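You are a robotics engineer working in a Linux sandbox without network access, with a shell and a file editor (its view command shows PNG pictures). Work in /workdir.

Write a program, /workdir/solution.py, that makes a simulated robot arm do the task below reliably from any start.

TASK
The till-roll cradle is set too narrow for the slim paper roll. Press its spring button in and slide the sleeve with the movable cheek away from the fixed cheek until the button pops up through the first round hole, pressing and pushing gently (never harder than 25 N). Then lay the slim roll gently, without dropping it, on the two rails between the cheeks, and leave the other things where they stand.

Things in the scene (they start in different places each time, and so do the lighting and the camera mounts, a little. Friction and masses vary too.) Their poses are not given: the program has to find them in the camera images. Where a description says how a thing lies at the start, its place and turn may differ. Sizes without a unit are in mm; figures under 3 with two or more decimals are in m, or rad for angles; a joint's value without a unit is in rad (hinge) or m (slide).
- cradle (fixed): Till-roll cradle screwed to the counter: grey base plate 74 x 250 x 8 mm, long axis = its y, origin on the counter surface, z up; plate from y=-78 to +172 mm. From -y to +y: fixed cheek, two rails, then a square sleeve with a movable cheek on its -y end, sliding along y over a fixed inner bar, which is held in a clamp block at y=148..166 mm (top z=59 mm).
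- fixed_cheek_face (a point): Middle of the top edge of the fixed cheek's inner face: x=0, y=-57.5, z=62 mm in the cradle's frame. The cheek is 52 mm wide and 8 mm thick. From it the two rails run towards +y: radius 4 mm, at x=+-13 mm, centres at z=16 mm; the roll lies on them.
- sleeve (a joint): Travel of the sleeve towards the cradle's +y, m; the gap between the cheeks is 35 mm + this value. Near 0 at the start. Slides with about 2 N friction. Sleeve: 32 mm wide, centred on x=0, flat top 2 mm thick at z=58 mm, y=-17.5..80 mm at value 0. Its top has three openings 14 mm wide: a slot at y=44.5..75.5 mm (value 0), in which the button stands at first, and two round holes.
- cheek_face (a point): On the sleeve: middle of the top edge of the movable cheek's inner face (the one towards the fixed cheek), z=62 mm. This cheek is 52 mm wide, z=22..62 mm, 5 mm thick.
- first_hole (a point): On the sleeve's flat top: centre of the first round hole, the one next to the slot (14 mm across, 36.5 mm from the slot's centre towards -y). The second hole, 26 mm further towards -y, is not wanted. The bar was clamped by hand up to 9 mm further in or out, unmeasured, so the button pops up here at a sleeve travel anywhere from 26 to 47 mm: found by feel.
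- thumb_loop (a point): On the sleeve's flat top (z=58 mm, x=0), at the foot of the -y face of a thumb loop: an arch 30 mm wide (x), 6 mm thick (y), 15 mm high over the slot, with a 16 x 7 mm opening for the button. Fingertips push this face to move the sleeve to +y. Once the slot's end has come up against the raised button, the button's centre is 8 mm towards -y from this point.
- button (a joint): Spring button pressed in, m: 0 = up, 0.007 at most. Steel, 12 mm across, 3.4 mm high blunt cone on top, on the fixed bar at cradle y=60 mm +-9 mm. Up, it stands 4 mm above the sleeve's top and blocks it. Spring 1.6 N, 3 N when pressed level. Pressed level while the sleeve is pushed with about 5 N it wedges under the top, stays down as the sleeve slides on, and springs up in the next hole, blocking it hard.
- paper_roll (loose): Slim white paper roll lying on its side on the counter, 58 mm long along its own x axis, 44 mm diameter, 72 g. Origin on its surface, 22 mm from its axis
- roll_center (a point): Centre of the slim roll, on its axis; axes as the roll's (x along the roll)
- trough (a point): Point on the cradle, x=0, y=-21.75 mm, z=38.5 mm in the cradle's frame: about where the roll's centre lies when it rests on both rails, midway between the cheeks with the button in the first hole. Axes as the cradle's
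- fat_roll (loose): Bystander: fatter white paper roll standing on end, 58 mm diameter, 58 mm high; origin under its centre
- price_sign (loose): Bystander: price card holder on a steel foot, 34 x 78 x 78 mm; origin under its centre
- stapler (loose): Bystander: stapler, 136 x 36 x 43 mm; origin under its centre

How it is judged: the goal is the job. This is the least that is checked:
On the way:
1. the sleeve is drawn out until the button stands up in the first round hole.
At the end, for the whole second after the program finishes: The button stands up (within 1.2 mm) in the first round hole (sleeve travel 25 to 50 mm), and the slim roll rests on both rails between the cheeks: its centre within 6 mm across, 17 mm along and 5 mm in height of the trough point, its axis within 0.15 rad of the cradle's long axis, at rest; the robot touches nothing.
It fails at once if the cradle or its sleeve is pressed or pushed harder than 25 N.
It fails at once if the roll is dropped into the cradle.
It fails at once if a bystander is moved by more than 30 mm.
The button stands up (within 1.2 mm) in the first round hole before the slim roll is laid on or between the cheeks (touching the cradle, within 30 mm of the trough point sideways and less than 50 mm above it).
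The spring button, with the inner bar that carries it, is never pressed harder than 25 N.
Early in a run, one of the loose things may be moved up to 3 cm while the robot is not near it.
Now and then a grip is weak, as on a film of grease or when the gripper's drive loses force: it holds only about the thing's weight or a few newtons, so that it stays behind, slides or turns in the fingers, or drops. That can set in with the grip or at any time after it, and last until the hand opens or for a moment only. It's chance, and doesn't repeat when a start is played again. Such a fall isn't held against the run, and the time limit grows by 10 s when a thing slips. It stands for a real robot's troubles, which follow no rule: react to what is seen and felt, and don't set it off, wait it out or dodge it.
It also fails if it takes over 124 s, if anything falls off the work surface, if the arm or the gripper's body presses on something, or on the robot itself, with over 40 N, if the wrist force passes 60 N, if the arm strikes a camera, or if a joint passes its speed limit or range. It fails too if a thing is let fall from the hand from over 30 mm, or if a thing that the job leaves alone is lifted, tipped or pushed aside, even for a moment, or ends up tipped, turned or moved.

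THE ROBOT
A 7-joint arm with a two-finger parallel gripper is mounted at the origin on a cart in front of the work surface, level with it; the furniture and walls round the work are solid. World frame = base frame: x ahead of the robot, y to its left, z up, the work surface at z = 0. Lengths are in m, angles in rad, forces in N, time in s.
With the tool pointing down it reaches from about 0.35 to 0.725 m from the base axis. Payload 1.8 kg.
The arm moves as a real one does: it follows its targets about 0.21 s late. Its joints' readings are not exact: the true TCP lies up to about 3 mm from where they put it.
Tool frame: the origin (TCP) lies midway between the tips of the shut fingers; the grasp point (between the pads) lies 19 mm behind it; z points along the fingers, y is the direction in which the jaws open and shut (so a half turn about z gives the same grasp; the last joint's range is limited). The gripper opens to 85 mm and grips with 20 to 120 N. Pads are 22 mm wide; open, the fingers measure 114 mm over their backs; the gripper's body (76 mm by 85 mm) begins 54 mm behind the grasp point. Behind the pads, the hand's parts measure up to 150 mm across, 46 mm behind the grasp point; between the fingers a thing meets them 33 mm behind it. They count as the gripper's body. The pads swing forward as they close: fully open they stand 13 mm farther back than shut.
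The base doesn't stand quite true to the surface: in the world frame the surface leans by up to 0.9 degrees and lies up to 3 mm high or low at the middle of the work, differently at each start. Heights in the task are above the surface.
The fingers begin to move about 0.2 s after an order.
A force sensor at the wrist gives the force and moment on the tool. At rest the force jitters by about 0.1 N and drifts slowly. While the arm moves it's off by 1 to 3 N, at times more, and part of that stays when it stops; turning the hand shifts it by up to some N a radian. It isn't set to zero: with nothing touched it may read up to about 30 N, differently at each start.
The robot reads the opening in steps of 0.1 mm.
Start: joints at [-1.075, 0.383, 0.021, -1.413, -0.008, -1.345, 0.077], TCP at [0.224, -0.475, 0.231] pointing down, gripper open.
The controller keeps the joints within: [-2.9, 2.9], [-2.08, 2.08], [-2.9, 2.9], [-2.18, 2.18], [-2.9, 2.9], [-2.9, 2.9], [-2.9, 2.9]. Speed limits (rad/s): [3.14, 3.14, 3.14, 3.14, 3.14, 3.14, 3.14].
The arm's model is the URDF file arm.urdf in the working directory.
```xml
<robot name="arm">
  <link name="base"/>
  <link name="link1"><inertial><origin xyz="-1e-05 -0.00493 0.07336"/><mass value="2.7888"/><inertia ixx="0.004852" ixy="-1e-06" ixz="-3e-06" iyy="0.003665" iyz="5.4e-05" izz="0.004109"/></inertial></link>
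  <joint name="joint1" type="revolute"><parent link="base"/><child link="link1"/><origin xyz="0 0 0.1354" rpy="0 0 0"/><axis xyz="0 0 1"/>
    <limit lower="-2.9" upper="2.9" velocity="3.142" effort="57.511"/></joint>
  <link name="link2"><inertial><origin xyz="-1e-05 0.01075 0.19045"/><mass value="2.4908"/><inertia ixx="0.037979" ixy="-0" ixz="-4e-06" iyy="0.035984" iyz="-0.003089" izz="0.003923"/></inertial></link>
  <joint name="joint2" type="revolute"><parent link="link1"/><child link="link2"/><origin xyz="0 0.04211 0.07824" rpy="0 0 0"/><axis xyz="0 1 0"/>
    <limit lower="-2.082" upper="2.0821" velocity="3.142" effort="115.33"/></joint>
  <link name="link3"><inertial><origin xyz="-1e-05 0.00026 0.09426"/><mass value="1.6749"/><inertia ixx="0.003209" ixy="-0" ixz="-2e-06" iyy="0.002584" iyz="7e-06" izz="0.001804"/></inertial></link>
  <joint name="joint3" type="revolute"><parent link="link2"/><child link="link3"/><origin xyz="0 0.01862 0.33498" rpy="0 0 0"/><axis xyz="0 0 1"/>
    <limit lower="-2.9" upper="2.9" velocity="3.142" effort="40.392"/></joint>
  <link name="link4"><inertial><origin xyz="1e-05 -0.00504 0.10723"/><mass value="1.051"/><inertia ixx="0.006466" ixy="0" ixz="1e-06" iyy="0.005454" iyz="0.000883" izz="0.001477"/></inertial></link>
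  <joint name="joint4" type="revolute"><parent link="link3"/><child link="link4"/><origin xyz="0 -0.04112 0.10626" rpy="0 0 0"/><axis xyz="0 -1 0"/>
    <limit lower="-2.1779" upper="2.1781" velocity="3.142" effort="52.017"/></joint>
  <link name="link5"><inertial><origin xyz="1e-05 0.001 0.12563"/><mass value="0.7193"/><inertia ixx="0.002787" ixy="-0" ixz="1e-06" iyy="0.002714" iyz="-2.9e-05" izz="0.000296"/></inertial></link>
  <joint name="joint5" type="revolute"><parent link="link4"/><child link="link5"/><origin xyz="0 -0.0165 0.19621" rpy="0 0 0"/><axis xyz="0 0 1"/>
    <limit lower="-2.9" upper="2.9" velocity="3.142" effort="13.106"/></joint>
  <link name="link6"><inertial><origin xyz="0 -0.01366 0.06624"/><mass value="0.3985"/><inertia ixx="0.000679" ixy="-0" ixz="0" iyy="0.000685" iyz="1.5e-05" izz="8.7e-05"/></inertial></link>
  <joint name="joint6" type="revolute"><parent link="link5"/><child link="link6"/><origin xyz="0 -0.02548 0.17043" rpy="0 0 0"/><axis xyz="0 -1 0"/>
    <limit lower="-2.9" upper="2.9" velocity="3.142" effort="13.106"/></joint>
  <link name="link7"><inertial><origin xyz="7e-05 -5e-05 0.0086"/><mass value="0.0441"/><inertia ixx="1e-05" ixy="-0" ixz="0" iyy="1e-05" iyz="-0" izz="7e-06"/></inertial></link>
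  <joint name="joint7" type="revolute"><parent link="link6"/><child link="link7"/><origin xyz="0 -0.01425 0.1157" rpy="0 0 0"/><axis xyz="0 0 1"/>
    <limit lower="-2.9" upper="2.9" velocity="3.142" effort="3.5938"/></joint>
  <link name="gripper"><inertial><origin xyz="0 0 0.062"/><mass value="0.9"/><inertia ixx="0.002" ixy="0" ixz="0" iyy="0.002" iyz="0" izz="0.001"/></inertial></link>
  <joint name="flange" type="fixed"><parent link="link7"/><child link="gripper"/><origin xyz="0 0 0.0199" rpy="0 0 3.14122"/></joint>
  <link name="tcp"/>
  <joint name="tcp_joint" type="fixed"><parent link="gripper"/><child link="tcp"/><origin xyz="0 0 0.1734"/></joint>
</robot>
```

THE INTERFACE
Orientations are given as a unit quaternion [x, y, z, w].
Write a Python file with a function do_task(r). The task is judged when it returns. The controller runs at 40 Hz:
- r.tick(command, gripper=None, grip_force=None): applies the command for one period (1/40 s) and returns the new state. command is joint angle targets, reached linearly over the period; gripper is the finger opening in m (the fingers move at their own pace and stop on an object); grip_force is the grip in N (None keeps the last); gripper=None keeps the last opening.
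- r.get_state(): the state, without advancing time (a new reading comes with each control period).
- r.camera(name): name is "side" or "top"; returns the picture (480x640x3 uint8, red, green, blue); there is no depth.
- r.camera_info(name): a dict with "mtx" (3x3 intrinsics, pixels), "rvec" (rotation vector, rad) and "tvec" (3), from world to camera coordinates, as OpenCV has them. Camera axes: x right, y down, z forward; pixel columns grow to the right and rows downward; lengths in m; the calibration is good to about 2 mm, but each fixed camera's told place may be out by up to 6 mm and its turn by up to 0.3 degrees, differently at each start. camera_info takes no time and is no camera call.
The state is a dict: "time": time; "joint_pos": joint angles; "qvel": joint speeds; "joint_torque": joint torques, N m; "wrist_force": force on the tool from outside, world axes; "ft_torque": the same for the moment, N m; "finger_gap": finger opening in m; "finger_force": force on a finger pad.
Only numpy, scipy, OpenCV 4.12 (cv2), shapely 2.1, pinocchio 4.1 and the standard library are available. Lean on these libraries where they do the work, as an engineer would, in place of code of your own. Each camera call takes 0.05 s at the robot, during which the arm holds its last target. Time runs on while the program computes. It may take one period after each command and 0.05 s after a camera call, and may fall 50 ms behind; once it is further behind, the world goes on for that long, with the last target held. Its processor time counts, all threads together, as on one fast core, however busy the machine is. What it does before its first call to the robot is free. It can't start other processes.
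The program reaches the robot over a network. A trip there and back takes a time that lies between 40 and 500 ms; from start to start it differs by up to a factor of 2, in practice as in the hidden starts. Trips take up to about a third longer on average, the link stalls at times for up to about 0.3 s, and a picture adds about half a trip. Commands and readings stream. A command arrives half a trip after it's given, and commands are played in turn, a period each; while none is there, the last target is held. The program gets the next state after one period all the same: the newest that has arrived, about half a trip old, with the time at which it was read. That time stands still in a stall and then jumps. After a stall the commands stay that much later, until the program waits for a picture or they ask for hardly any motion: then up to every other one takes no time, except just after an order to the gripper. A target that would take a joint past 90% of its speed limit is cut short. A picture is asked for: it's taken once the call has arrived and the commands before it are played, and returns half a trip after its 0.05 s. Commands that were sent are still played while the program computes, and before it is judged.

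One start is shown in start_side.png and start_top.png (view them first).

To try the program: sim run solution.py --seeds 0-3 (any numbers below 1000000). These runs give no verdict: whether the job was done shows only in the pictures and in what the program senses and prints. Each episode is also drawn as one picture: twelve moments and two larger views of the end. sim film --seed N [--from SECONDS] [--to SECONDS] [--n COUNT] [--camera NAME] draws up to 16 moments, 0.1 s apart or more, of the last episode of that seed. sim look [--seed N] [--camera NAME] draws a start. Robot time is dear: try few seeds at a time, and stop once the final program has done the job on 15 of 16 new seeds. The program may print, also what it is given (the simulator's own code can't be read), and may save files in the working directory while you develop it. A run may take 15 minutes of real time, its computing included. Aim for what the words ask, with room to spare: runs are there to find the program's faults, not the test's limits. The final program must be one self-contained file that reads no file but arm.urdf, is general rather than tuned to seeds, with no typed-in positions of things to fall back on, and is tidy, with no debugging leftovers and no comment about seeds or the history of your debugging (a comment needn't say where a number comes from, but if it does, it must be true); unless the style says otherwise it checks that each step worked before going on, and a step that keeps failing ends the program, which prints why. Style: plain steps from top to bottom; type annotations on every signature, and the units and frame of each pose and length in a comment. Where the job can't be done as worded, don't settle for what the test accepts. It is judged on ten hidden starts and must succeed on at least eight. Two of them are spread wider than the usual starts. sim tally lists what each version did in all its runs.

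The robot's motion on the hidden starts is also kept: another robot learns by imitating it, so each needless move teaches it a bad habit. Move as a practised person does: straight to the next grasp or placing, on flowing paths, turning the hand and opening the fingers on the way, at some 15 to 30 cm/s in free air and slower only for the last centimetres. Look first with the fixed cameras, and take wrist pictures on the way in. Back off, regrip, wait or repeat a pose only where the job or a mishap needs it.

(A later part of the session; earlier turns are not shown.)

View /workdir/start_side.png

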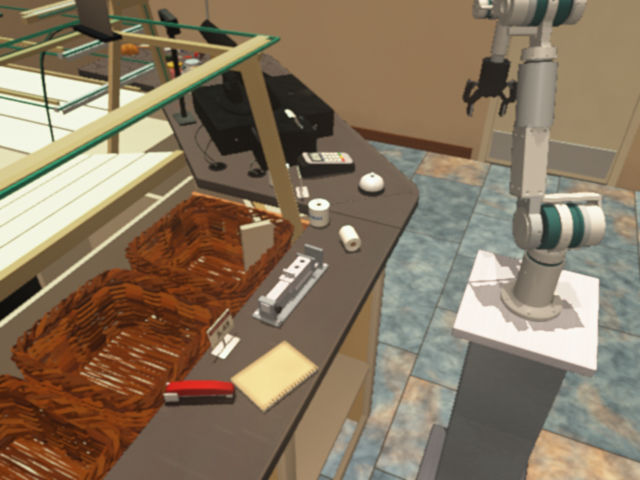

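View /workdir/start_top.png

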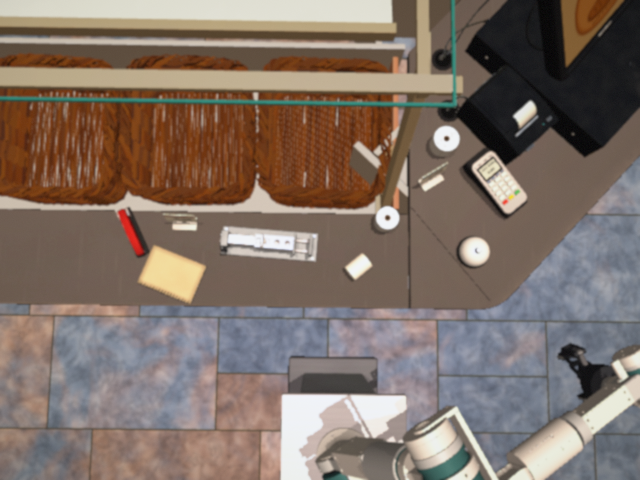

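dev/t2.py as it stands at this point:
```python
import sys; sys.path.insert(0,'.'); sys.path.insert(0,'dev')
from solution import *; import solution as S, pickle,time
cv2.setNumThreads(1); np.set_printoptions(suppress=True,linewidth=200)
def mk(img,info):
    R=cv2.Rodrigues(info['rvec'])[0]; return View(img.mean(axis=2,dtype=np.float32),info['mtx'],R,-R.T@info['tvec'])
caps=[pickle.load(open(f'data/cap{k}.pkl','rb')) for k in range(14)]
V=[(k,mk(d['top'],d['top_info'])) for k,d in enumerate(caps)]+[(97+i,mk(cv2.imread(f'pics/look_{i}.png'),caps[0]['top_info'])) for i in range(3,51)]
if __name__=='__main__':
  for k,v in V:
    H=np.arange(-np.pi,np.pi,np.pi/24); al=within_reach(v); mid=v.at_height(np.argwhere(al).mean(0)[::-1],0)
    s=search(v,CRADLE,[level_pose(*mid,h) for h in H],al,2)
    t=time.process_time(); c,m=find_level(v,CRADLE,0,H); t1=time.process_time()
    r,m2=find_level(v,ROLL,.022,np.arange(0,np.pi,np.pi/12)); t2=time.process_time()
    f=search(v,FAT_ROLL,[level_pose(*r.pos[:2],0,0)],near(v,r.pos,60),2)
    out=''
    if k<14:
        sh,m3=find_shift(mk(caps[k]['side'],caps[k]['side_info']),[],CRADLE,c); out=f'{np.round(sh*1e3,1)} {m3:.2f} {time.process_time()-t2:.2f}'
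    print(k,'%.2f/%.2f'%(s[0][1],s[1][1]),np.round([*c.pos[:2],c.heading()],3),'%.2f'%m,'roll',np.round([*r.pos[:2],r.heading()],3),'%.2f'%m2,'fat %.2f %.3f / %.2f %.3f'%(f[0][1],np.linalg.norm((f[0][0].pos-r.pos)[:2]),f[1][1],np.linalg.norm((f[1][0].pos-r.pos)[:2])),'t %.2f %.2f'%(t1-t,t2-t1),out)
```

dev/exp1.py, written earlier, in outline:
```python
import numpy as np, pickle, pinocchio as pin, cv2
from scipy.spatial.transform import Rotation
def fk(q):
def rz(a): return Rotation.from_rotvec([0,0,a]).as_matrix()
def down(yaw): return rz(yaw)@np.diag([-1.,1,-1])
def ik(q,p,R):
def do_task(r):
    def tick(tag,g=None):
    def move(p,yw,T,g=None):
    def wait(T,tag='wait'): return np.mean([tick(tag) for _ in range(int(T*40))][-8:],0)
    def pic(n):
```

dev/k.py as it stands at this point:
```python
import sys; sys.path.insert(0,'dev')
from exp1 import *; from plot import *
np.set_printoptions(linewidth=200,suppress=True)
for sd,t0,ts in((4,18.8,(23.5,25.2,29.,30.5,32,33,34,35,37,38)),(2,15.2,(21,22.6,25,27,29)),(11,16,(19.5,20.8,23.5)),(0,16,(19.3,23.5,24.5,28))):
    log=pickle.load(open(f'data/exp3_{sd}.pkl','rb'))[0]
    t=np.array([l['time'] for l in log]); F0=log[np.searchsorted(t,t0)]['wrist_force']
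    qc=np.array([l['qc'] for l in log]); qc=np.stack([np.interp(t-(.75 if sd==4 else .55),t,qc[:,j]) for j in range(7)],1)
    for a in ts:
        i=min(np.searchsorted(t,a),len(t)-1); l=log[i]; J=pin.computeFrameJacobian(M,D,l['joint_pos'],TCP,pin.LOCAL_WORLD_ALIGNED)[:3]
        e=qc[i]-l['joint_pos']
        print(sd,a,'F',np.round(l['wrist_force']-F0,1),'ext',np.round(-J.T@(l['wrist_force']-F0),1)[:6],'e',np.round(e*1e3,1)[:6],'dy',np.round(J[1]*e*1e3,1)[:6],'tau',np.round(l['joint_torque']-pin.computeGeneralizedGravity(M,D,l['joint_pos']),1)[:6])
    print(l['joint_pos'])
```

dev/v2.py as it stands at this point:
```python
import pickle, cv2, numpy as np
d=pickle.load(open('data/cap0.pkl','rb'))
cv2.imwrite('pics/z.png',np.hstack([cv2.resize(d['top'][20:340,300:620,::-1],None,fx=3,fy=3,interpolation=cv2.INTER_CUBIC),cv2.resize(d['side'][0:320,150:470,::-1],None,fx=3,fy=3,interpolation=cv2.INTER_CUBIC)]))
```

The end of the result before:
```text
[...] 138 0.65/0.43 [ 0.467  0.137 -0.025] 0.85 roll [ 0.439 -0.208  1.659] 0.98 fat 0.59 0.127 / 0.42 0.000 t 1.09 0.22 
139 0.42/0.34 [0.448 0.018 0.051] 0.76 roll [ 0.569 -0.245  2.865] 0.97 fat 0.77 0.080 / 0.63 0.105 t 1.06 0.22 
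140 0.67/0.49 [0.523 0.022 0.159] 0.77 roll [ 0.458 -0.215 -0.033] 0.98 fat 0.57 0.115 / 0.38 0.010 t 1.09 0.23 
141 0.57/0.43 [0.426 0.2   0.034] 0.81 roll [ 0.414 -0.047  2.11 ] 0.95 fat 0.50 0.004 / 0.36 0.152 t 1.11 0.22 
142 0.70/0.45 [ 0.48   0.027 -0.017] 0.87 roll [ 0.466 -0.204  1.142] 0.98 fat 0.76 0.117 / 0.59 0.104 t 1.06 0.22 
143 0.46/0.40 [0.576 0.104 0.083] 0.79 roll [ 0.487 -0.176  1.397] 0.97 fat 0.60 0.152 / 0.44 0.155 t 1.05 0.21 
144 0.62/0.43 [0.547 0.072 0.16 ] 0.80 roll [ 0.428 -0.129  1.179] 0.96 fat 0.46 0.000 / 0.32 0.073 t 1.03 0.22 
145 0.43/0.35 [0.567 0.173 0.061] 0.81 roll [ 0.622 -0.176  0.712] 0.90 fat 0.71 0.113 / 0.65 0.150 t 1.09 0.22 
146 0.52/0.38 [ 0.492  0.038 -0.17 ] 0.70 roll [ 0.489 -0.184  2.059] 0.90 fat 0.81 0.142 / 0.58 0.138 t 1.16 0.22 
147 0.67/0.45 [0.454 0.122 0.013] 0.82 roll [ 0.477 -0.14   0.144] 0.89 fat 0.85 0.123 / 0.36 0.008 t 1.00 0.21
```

```bash
cd /workdir; cat > dev/t3.py <<'E'
import sys; sys.path.insert(0,'.'); sys.path.insert(0,'dev')
from t2 import *; from exp1 import fk
T=[]
def show(v,scene,sought):
    first,size=window(v,*scene[sought]); c=draw(v,scene,first,size); g=v.grey[first[1]:first[1]+size[1],first[0]:first[0]+size[0]]
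    m=np.hstack([g,develop(c,np.repeat(list(GREYS.values()),27))]); im=np.zeros((100,160)); im[:m.shape[0],:m.shape[1]]=m[:100,:160]; T.append(im)
for sd in (0,4,11,2):
    log,pics,c,yaw,G=pickle.load(open(f'data/exp3_{sd}.pkl','rb')); Rc=turn('z',yaw)
    pu=[l for l in log if l['tag']=='push']; Fy=np.array([l['F'][1] for l in pu]); Fy-=Fy[:8].mean()
    Y=pu[np.argmax(Fy<-1.3)]['pos'][1]-.0475; Z={0:.06035,4:.0597,11:np.nan,2:.0693-.015}[sd]-.058
    if sd==2: Y=np.nan
    top=mk(caps[sd]['top'],caps[sd]['top_info']); side=mk(caps[sd]['side'],caps[sd]['side_info'])
    ct,_=find_level(top,CRADLE,0,np.arange(-.65,.66,.13)); sh,m=find_shift(side,[],CRADLE,ct); cs=ct.moved(sh)
    for n in ('hover','pre'):
        v=mk(*pics[n]['side']); tool=Pose(*fk(pics[n]['q'])); s=np.sign(tool.local(v.eye)[1])
        for nm,shape in (('all',finger(0,-s)+finger(0,s)+PALM),('fing',finger(0,-s)+finger(0,s))):
            t=time.process_time(); d,m=find_shift(v,[(CRADLE,cs)],shape,tool); 
            p=cs.pos-d; ray=cs.at(0,.05,.045)-v.eye; ray=Rc.T@ray; p=Rc.T@(p-c)
            k=(Z-p[2])/ray[2] if np.isfinite(Z) else (Y-p[1])/ray[1]
            print(sd,n,nm,np.round(d*1e3,1),'%.2f'%m,'err',np.round((p+k*ray-[G['X'],Y,Z])*1e3,1),'top err',np.round((Rc.T@(ct.pos-c)-[G['X'],Y,Z])*1e3,1),'%.2f'%(time.process_time()-t))
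            if n=='hover': show(v,[(CRADLE,cs),(shape,tool.moved(d))],1)
cv2.imwrite('pics/z.png',cv2.resize(np.vstack([np.hstack(T[i:i+2]) for i in range(0,8,2)]).clip(0,255).astype(np.uint8),None,fx=5,fy=5,interpolation=cv2.INTER_CUBIC))
E
OMP_NUM_THREADS=1 python dev/t3.py
```

View /workdir/pics/z.png

```text
0 hover all [-0.1  4.2 -4.6] 0.56 err [-3.1  4.3  0. ] top err [ 4.8  2.6 -2.3] 0.04
0 hover fing [-0.9  3.2 -3.9] 0.64 err [-2.5  6.   0. ] top err [ 4.8  2.6 -2.3] 0.05
0 pre all [-0.4  3.9 -4.4] 0.60 err [-2.8  4.7  0. ] top err [ 4.8  2.6 -2.3] 0.04
0 pre fing [-0.9  3.6 -4.3] 0.68 err [-2.4  5.1  0. ] top err [ 4.8  2.6 -2.3] 0.04
4 hover all [ 1.6  0.8 -0.1] 0.66 err [-2.9  6.2  0. ] top err [-6.1  2.6 -1.7] 0.04
4 hover fing [1.4 0.5 0.1] 0.68 err [-2.8  6.7  0. ] top err [-6.1  2.6 -1.7] 0.04
4 pre all [ 1.7  0.8 -0.1] 0.70 err [-3.   6.2 -0. ] top err [-6.1  2.6 -1.7] 0.04
4 pre fing [1.2 0.4 0.1] 0.73 err [-2.6  6.8  0. ] top err [-6.1  2.6 -1.7] 0.03
11 hover all [10.5  0.3  4.6] 0.46 err [-2.1  0.   nan] top err [-8.5 -2.5  nan] 0.04
11 hover fing [10.4  0.   4.9] 0.72 err [-1.8  0.   nan] top err [-8.5 -2.5  nan] 0.03
11 pre all [10.8  0.4  4.6] 0.52 err [-2.4  0.   nan] top err [-8.5 -2.5  nan] 0.04
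11 pre fing [10.5 -0.   4.9] 0.71 err [-1.9  0.   nan] top err [-8.5 -2.5  nan] 0.04
2 hover all [ 9.4  6.9 -2.7] 0.47 err [-1. nan  0.] top err [5.2 nan 3.7] 0.03
2 hover fing [ 8.7  5.1 -1.2] 0.57 err [-1.6  nan  0. ] top err [5.2 nan 3.7] 0.04
2 pre all [ 8.7  6.5 -2.7] 0.51 err [-0.3  nan  0. ] top err [5.2 nan 3.7] 0.04
2 pre fing [ 8.   5.5 -2. ] 0.56 err [-0.3  nan  0. ] top err [5.2 nan 3.7] 0.04
```

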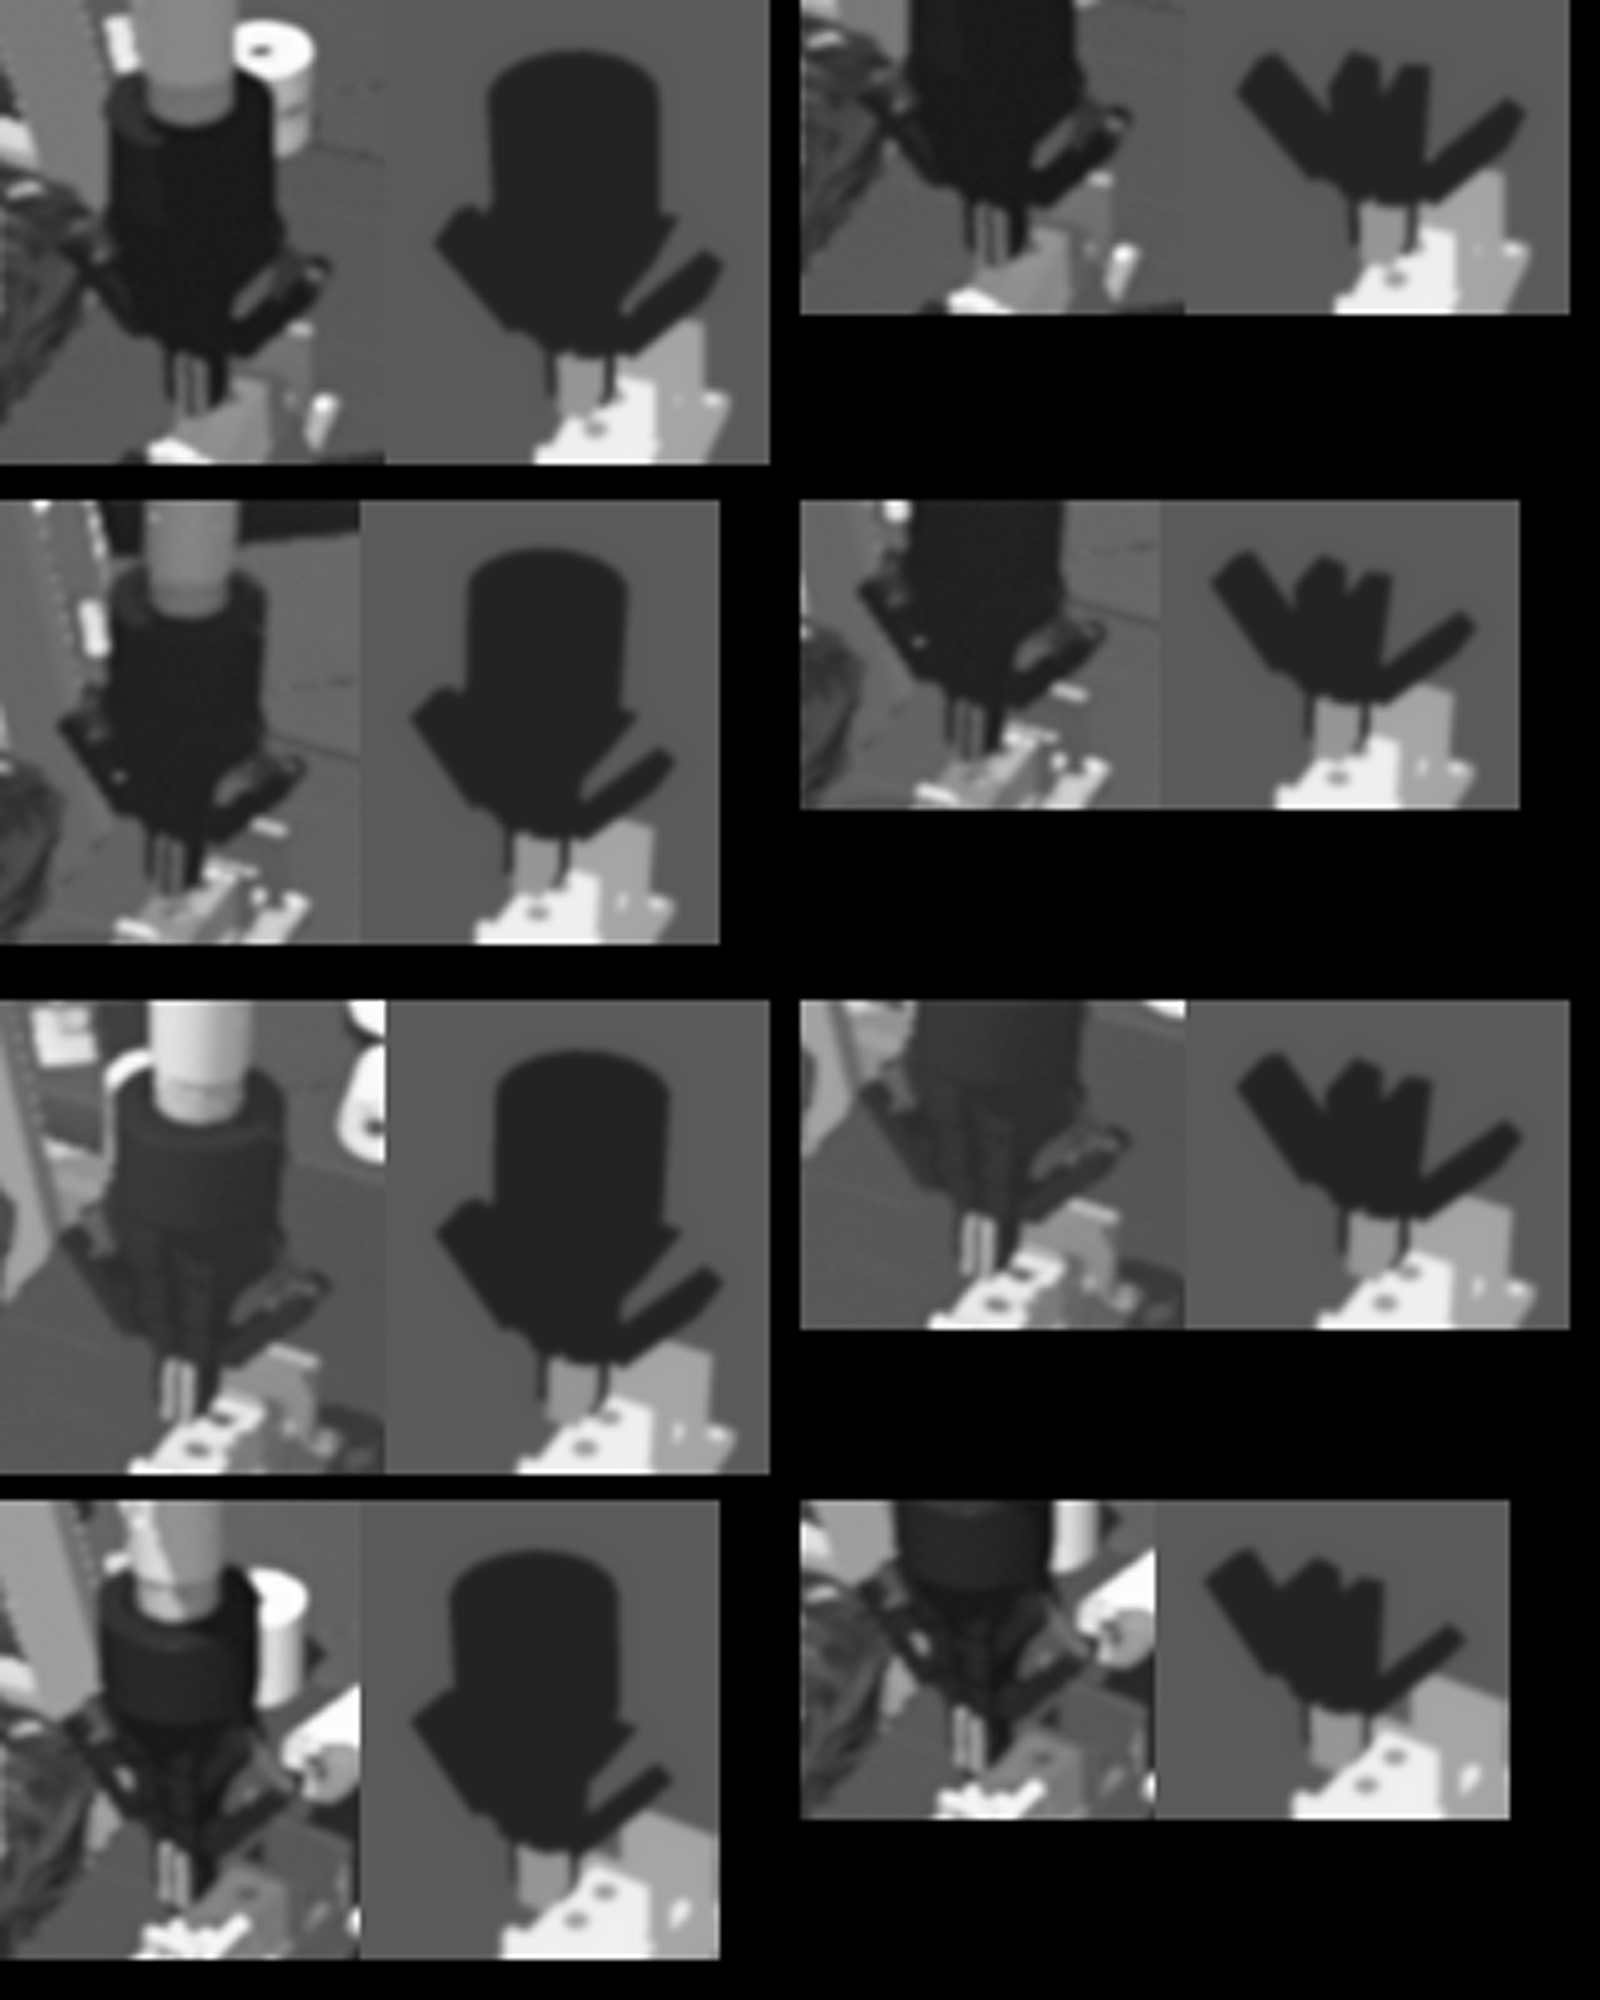

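```bash
cd /workdir; cat > dev/t4.py <<'E'
import sys; sys.path.insert(0,'.'); sys.path.insert(0,'dev')
from t2 import *; from exp1 import fk
S.GREYS['screw']=240
def cradle(D):
    g=lambda k:D[k]
    return (box("paint", (-37, 37), (-78, 172), (0, 8))
        + [face for x in (-g('sx'), g('sx')) for y in (g('sy0'), g('sy1')) for face in dot("steel", x, y, g('sz'), g('sr'))]
        + box("paint", (-26, 26), (-65.5, -57.5), (8, 62))
        + box("steel", (10, 16), (-57.5, g('ry')), (13, 19)) + box("steel", (-16, -10), (-57.5, g('ry')), (13, 19))
        + box("paint", (-26, 26), (-22.5+g('s'), -17.5+g('s')), (22, 62))
        + box("steel", (-16, 16), (-17.5+g('s'), 80+g('s')), (g('slz'), 58))
        + dot("hole", 0, -2.5+g('s'), g('hz'), g('hr')) + dot("hole", 0, 23.5+g('s'), g('hz'), g('hr')) + dot("hole", 0, 51+g('s'), 58, 5)
        + box("steel", (-15, 15), (58.5+g('s'), 64.5+g('s')), (58, 73))
        + box("steel", (-g('bw'), g('bw')), (80+g('s'), 148), (g('bz'), g('bt')))
        + box("paint", (-g('cw'), g('cw')), (148, 166), (8, 59))
        + box("bar end", (-g('bw'), g('bw')), (166, 173), (g('bz'), g('bt')))
        + prism("knob", circle(157, g('kz'), g('kr'), 8), 0, (g('kx0'), g('kx1'))))
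D=dict(sx=30,sy0=-70,sy1=164,sz=10,sr=4.5,ry=30,s=0,slz=26,hz=58,hr=6,bw=13.5,bz=29,bt=55.5,cw=20,kz=42,kr=7,kx0=-33,kx1=-24)
ks=list(D); P=[]
for k in range(14):
    top=mk(caps[k]['top'],caps[k]['top_info']); side=mk(caps[k]['side'],caps[k]['side_info'])
    ct,_=find_level(top,CRADLE,0,np.arange(-.26,.27,.13)); sh,m=find_shift(side,[],CRADLE,ct); P.append((top,ct,side,ct.moved(sh)))
from multiprocessing import Pool
def job(a):
    k,which=a; v,p=P[k][2*which:2*which+2]
    f,m=refine(v,lambda f:[(cradle(dict(zip(ks,f[3:]))),Pose(p.pos+[f[0],f[1],0],p.rot@turn('z',f[2])))],[0,0,0]+[D[q] for q in ks],[MM,MM,.01]+[1.]*len(ks))
    return np.r_[f[:2]*1e3,f[2:],m]
with Pool(4) as pool:
  for w in (0,1):
    R=np.array(pool.map(job,[(k,w) for k in range(14)]))
    for n,a,b in zip(['x','y','yaw']+ks+['m'],np.median(R,0),R.std(0)): print(f'{n}={a:.2f}({b:.1f})',end=' ')
    print()
E
OMP_NUM_THREADS=1 python dev/t4.py
cat > dev/t5.py <<'E'
import sys; sys.path.insert(0,'.'); sys.path.insert(0,'dev')
from t2 import *; from exp1 import fk
S.GREYS.update({'rubber':30,'wrist':190}); S.GREYS.pop('bar end'); S.GREYS.pop('knob'); S.GREYS['knuckle']=70
def fing(D,side,near):
    tip=np.zeros(2); el=np.array([D['ey'],D['ez']])
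    pad=[("rubber",11,tip+[(0,0),(1.2,0),(1.2,-37.5),(0,-37.5)]),("pad", 11, tip + [(1.2, 0), (7.5, 0), (7.5, -37.5), (1.2, -37.5)]),("black", 7.5, tip + [(7.5, -7), (14, -7), (14, -40), (7.5, -40)])]
    parts=(pad if near else pad[::-1])+[
             ("black", 7.5, tip + [(2, -38), (14, -38), (30, -44), (28, -54), (2, -52)]),
             ("knuckle",5,np.array([el+(-4,4),el+(2,-5),(D['ky'],D['kz']),(38,-88)])),
             ("black", D['lw'], np.array([tip + (22, -53), tip + (30, -45), el + (5, 2), el - (4, 4)])),
             ("black", D['iw'], np.array([tip + (1, D['iz']), tip + (15, D['iz']), (19, -102), (6, -100)]))]
    return [face for material, half_width, outline in parts for face in prism(material, outline * (side, 1), 0, (-half_width, half_width))]
def hand(D,s):
    return fing(D,-s,False)+fing(D,s,True)+prism("black", [(-22, -73), (22, -73), (D['py'], D['pz']), (-D['py'], D['pz'])], 0, (-D['pw'], D['pw']))+ prism("black", circle(0, 0, D['br']), 2, (D['bt'], D['bb']))+prism('wrist',circle(0,0,D['wr']),2,(D['bt']-25,D['bt']))
D=dict(ey=60,ez=-90,ky=35,kz=-112,lw=13.5,iw=15,iz=-40,py=42,pz=-105,pw=15,br=37.5,bt=-173,bb=-120,wr=21); ks=list(D); P=[]
for sd in (0,4,11,2):
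    log,pics,c,yaw,G=pickle.load(open(f'data/exp3_{sd}.pkl','rb'))
    top=mk(caps[sd]['top'],caps[sd]['top_info']); side=mk(caps[sd]['side'],caps[sd]['side_info'])
    ct,_=find_level(top,CRADLE,0,np.arange(-.26,.27,.13)); sh,m=find_shift(side,[],CRADLE,ct); cs=ct.moved(sh)
    for n in ('hover','pre','up'):
        if n in pics: P.append((mk(*pics[n]['side']),cs,Pose(*fk(pics[n]['q']))))
def job(k):
    v,cs,tool=P[k]; s=np.sign(tool.local(v.eye)[1]); d,m0=find_shift(v,[(CRADLE,cs)],hand(D,s),tool)
    sc=lambda f:[(CRADLE,cs),(hand(dict(zip(ks,f[2:])),s),tool.moved(d+f[:2]@v.rot[:2]))]
    f,m=refine(v,sc,[0,0]+[D[q] for q in ks],[MM,MM]+[1.]*len(ks))
    first,size=window(v,*sc(f)[1]); c=draw(v,sc(f),first,size); g=v.grey[first[1]:first[1]+size[1],first[0]:first[0]+size[0]]
    m_=np.hstack([g,develop(c,np.r_[np.repeat(list(GREYS.values()),27)])]); im=np.zeros((110,160)); im[:m_.shape[0],:m_.shape[1]]=m_[:110,:160]
    return np.r_[f[:2]*1e3,f[2:],m0,m],im
from multiprocessing import Pool
with Pool(4) as pool: O=pool.map(job,range(len(P)))
R=np.array([o[0] for o in O]); print(['u','v']+ks); print(np.round(R,1)); print(np.round(np.median(R,0),2))
T=[O[i][1] for i in (0,2,4,7)]
cv2.imwrite('pics/z.png',cv2.resize(np.vstack([np.hstack(T[i:i+2]) for i in range(0,4,2)]).clip(0,255).astype(np.uint8),None,fx=6,fy=6,interpolation=cv2.INTER_CUBIC))
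E
OMP_NUM_THREADS=1 python dev/t5.py
```

View /workdir/pics/z.png

```text
x=-0.12(0.2) y=0.09(0.3) yaw=-0.00(0.0) sx=28.54(0.6) sy0=-68.42(1.1) sy1=160.04(1.4) sz=20.99(5.5) sr=4.94(0.4) ry=31.76(8.9) s=-1.36(1.3) slz=15.65(24.2) hz=84.59(11.2) hr=8.27(3.0) bw=12.49(0.5) bz=15.48(16.2) bt=57.51(7.3) cw=19.83(0.9) kz=41.90(6.6) kr=9.29(1.2) kx0=-32.48(1.9) kx1=-26.78(1.8) m=0.86(0.0) 
x=0.07(0.4) y=0.63(0.7) yaw=0.00(0.0) sx=28.92(1.1) sy0=-67.32(3.8) sy1=161.84(2.5) sz=10.72(2.1) sr=5.19(1.0) ry=45.42(10.0) s=-0.91(1.2) slz=25.06(2.2) hz=58.45(0.5) hr=4.64(1.1) bw=12.97(0.3) bz=19.60(8.1) bt=54.96(0.7) cw=19.50(0.4) kz=42.65(1.5) kr=8.37(1.3) kx0=-33.82(2.0) kx1=-24.14(1.4) m=0.85(0.0) 
['u', 'v', 'ey', 'ez', 'ky', 'kz', 'lw', 'iw', 'iz', 'py', 'pz', 'pw', 'br', 'bt', 'bb', 'wr']
[[   0.7    0.2   58.4  -90.3   30.  -103.2   12.3    7.1  -34.4   41.9 -106.7   12.1   37.  -170.4 -112.3   17.7    0.7    0.8]
 [   0.1    0.6   58.4  -90.3    9.9 -114.6   12.4    5.3  -31.8   39.8 -106.2   15.5   37.1 -170.6 -114.8   18.     0.8    0.8]
 [  -0.3    0.9   57.3  -88.1   27.4 -121.3   11.     7.5  -35.7   43.2 -108.2   12.8   37.8 -169.9 -118.8   17.4    0.7    0.8]
 [  -0.     0.6   56.6  -87.4   38.1 -100.9   11.7    5.7  -33.5   41.2 -104.1   12.9   37.4 -169.8 -106.9   17.5    0.8    0.9]
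 [  -0.6    1.2   59.6  -91.2   26.6 -113.8   11.9   10.5  -39.2   43.9 -110.4    9.3   39.2 -172.6 -122.7   18.9    0.7    0.7]
 [  -0.3    1.2   61.1  -92.3   26.  -111.2   11.2    7.6  -36.7   44.3 -110.4   12.7   38.9 -171.2 -118.6   17.5    0.7    0.7]
 [  -0.6    1.7   60.8  -93.    28.4 -104.1   10.1   11.1  -39.3   41.8 -106.3   16.4   38.8 -173.1 -117.8   18.7    0.7    0.7]
 [   0.1    0.2   58.7  -85.    37.2 -114.1    9.1   14.   -40.6   43.9 -108.1   13.1   37.2 -170.6 -109.    17.4    0.6    0.7]
 [   0.1    1.1   60.3  -91.1   31.8 -119.3   10.4   14.4  -41.8   43.6 -110.8   10.1   37.5 -171.4 -118.2   16.8    0.7    0.7]
 [  -0.8    2.2   57.8  -90.7   37.  -116.7    9.    14.5  -45.1   41.7 -110.2   12.3   37.5 -173.4 -115.1   17.8    0.6    0.7]]
[  -0.16    0.98   58.52  -90.47   29.22 -113.92   11.12    9.04  -37.92   42.54 -108.17   12.75   37.47 -170.94 -116.45   17.59    0.69    0.74]
```

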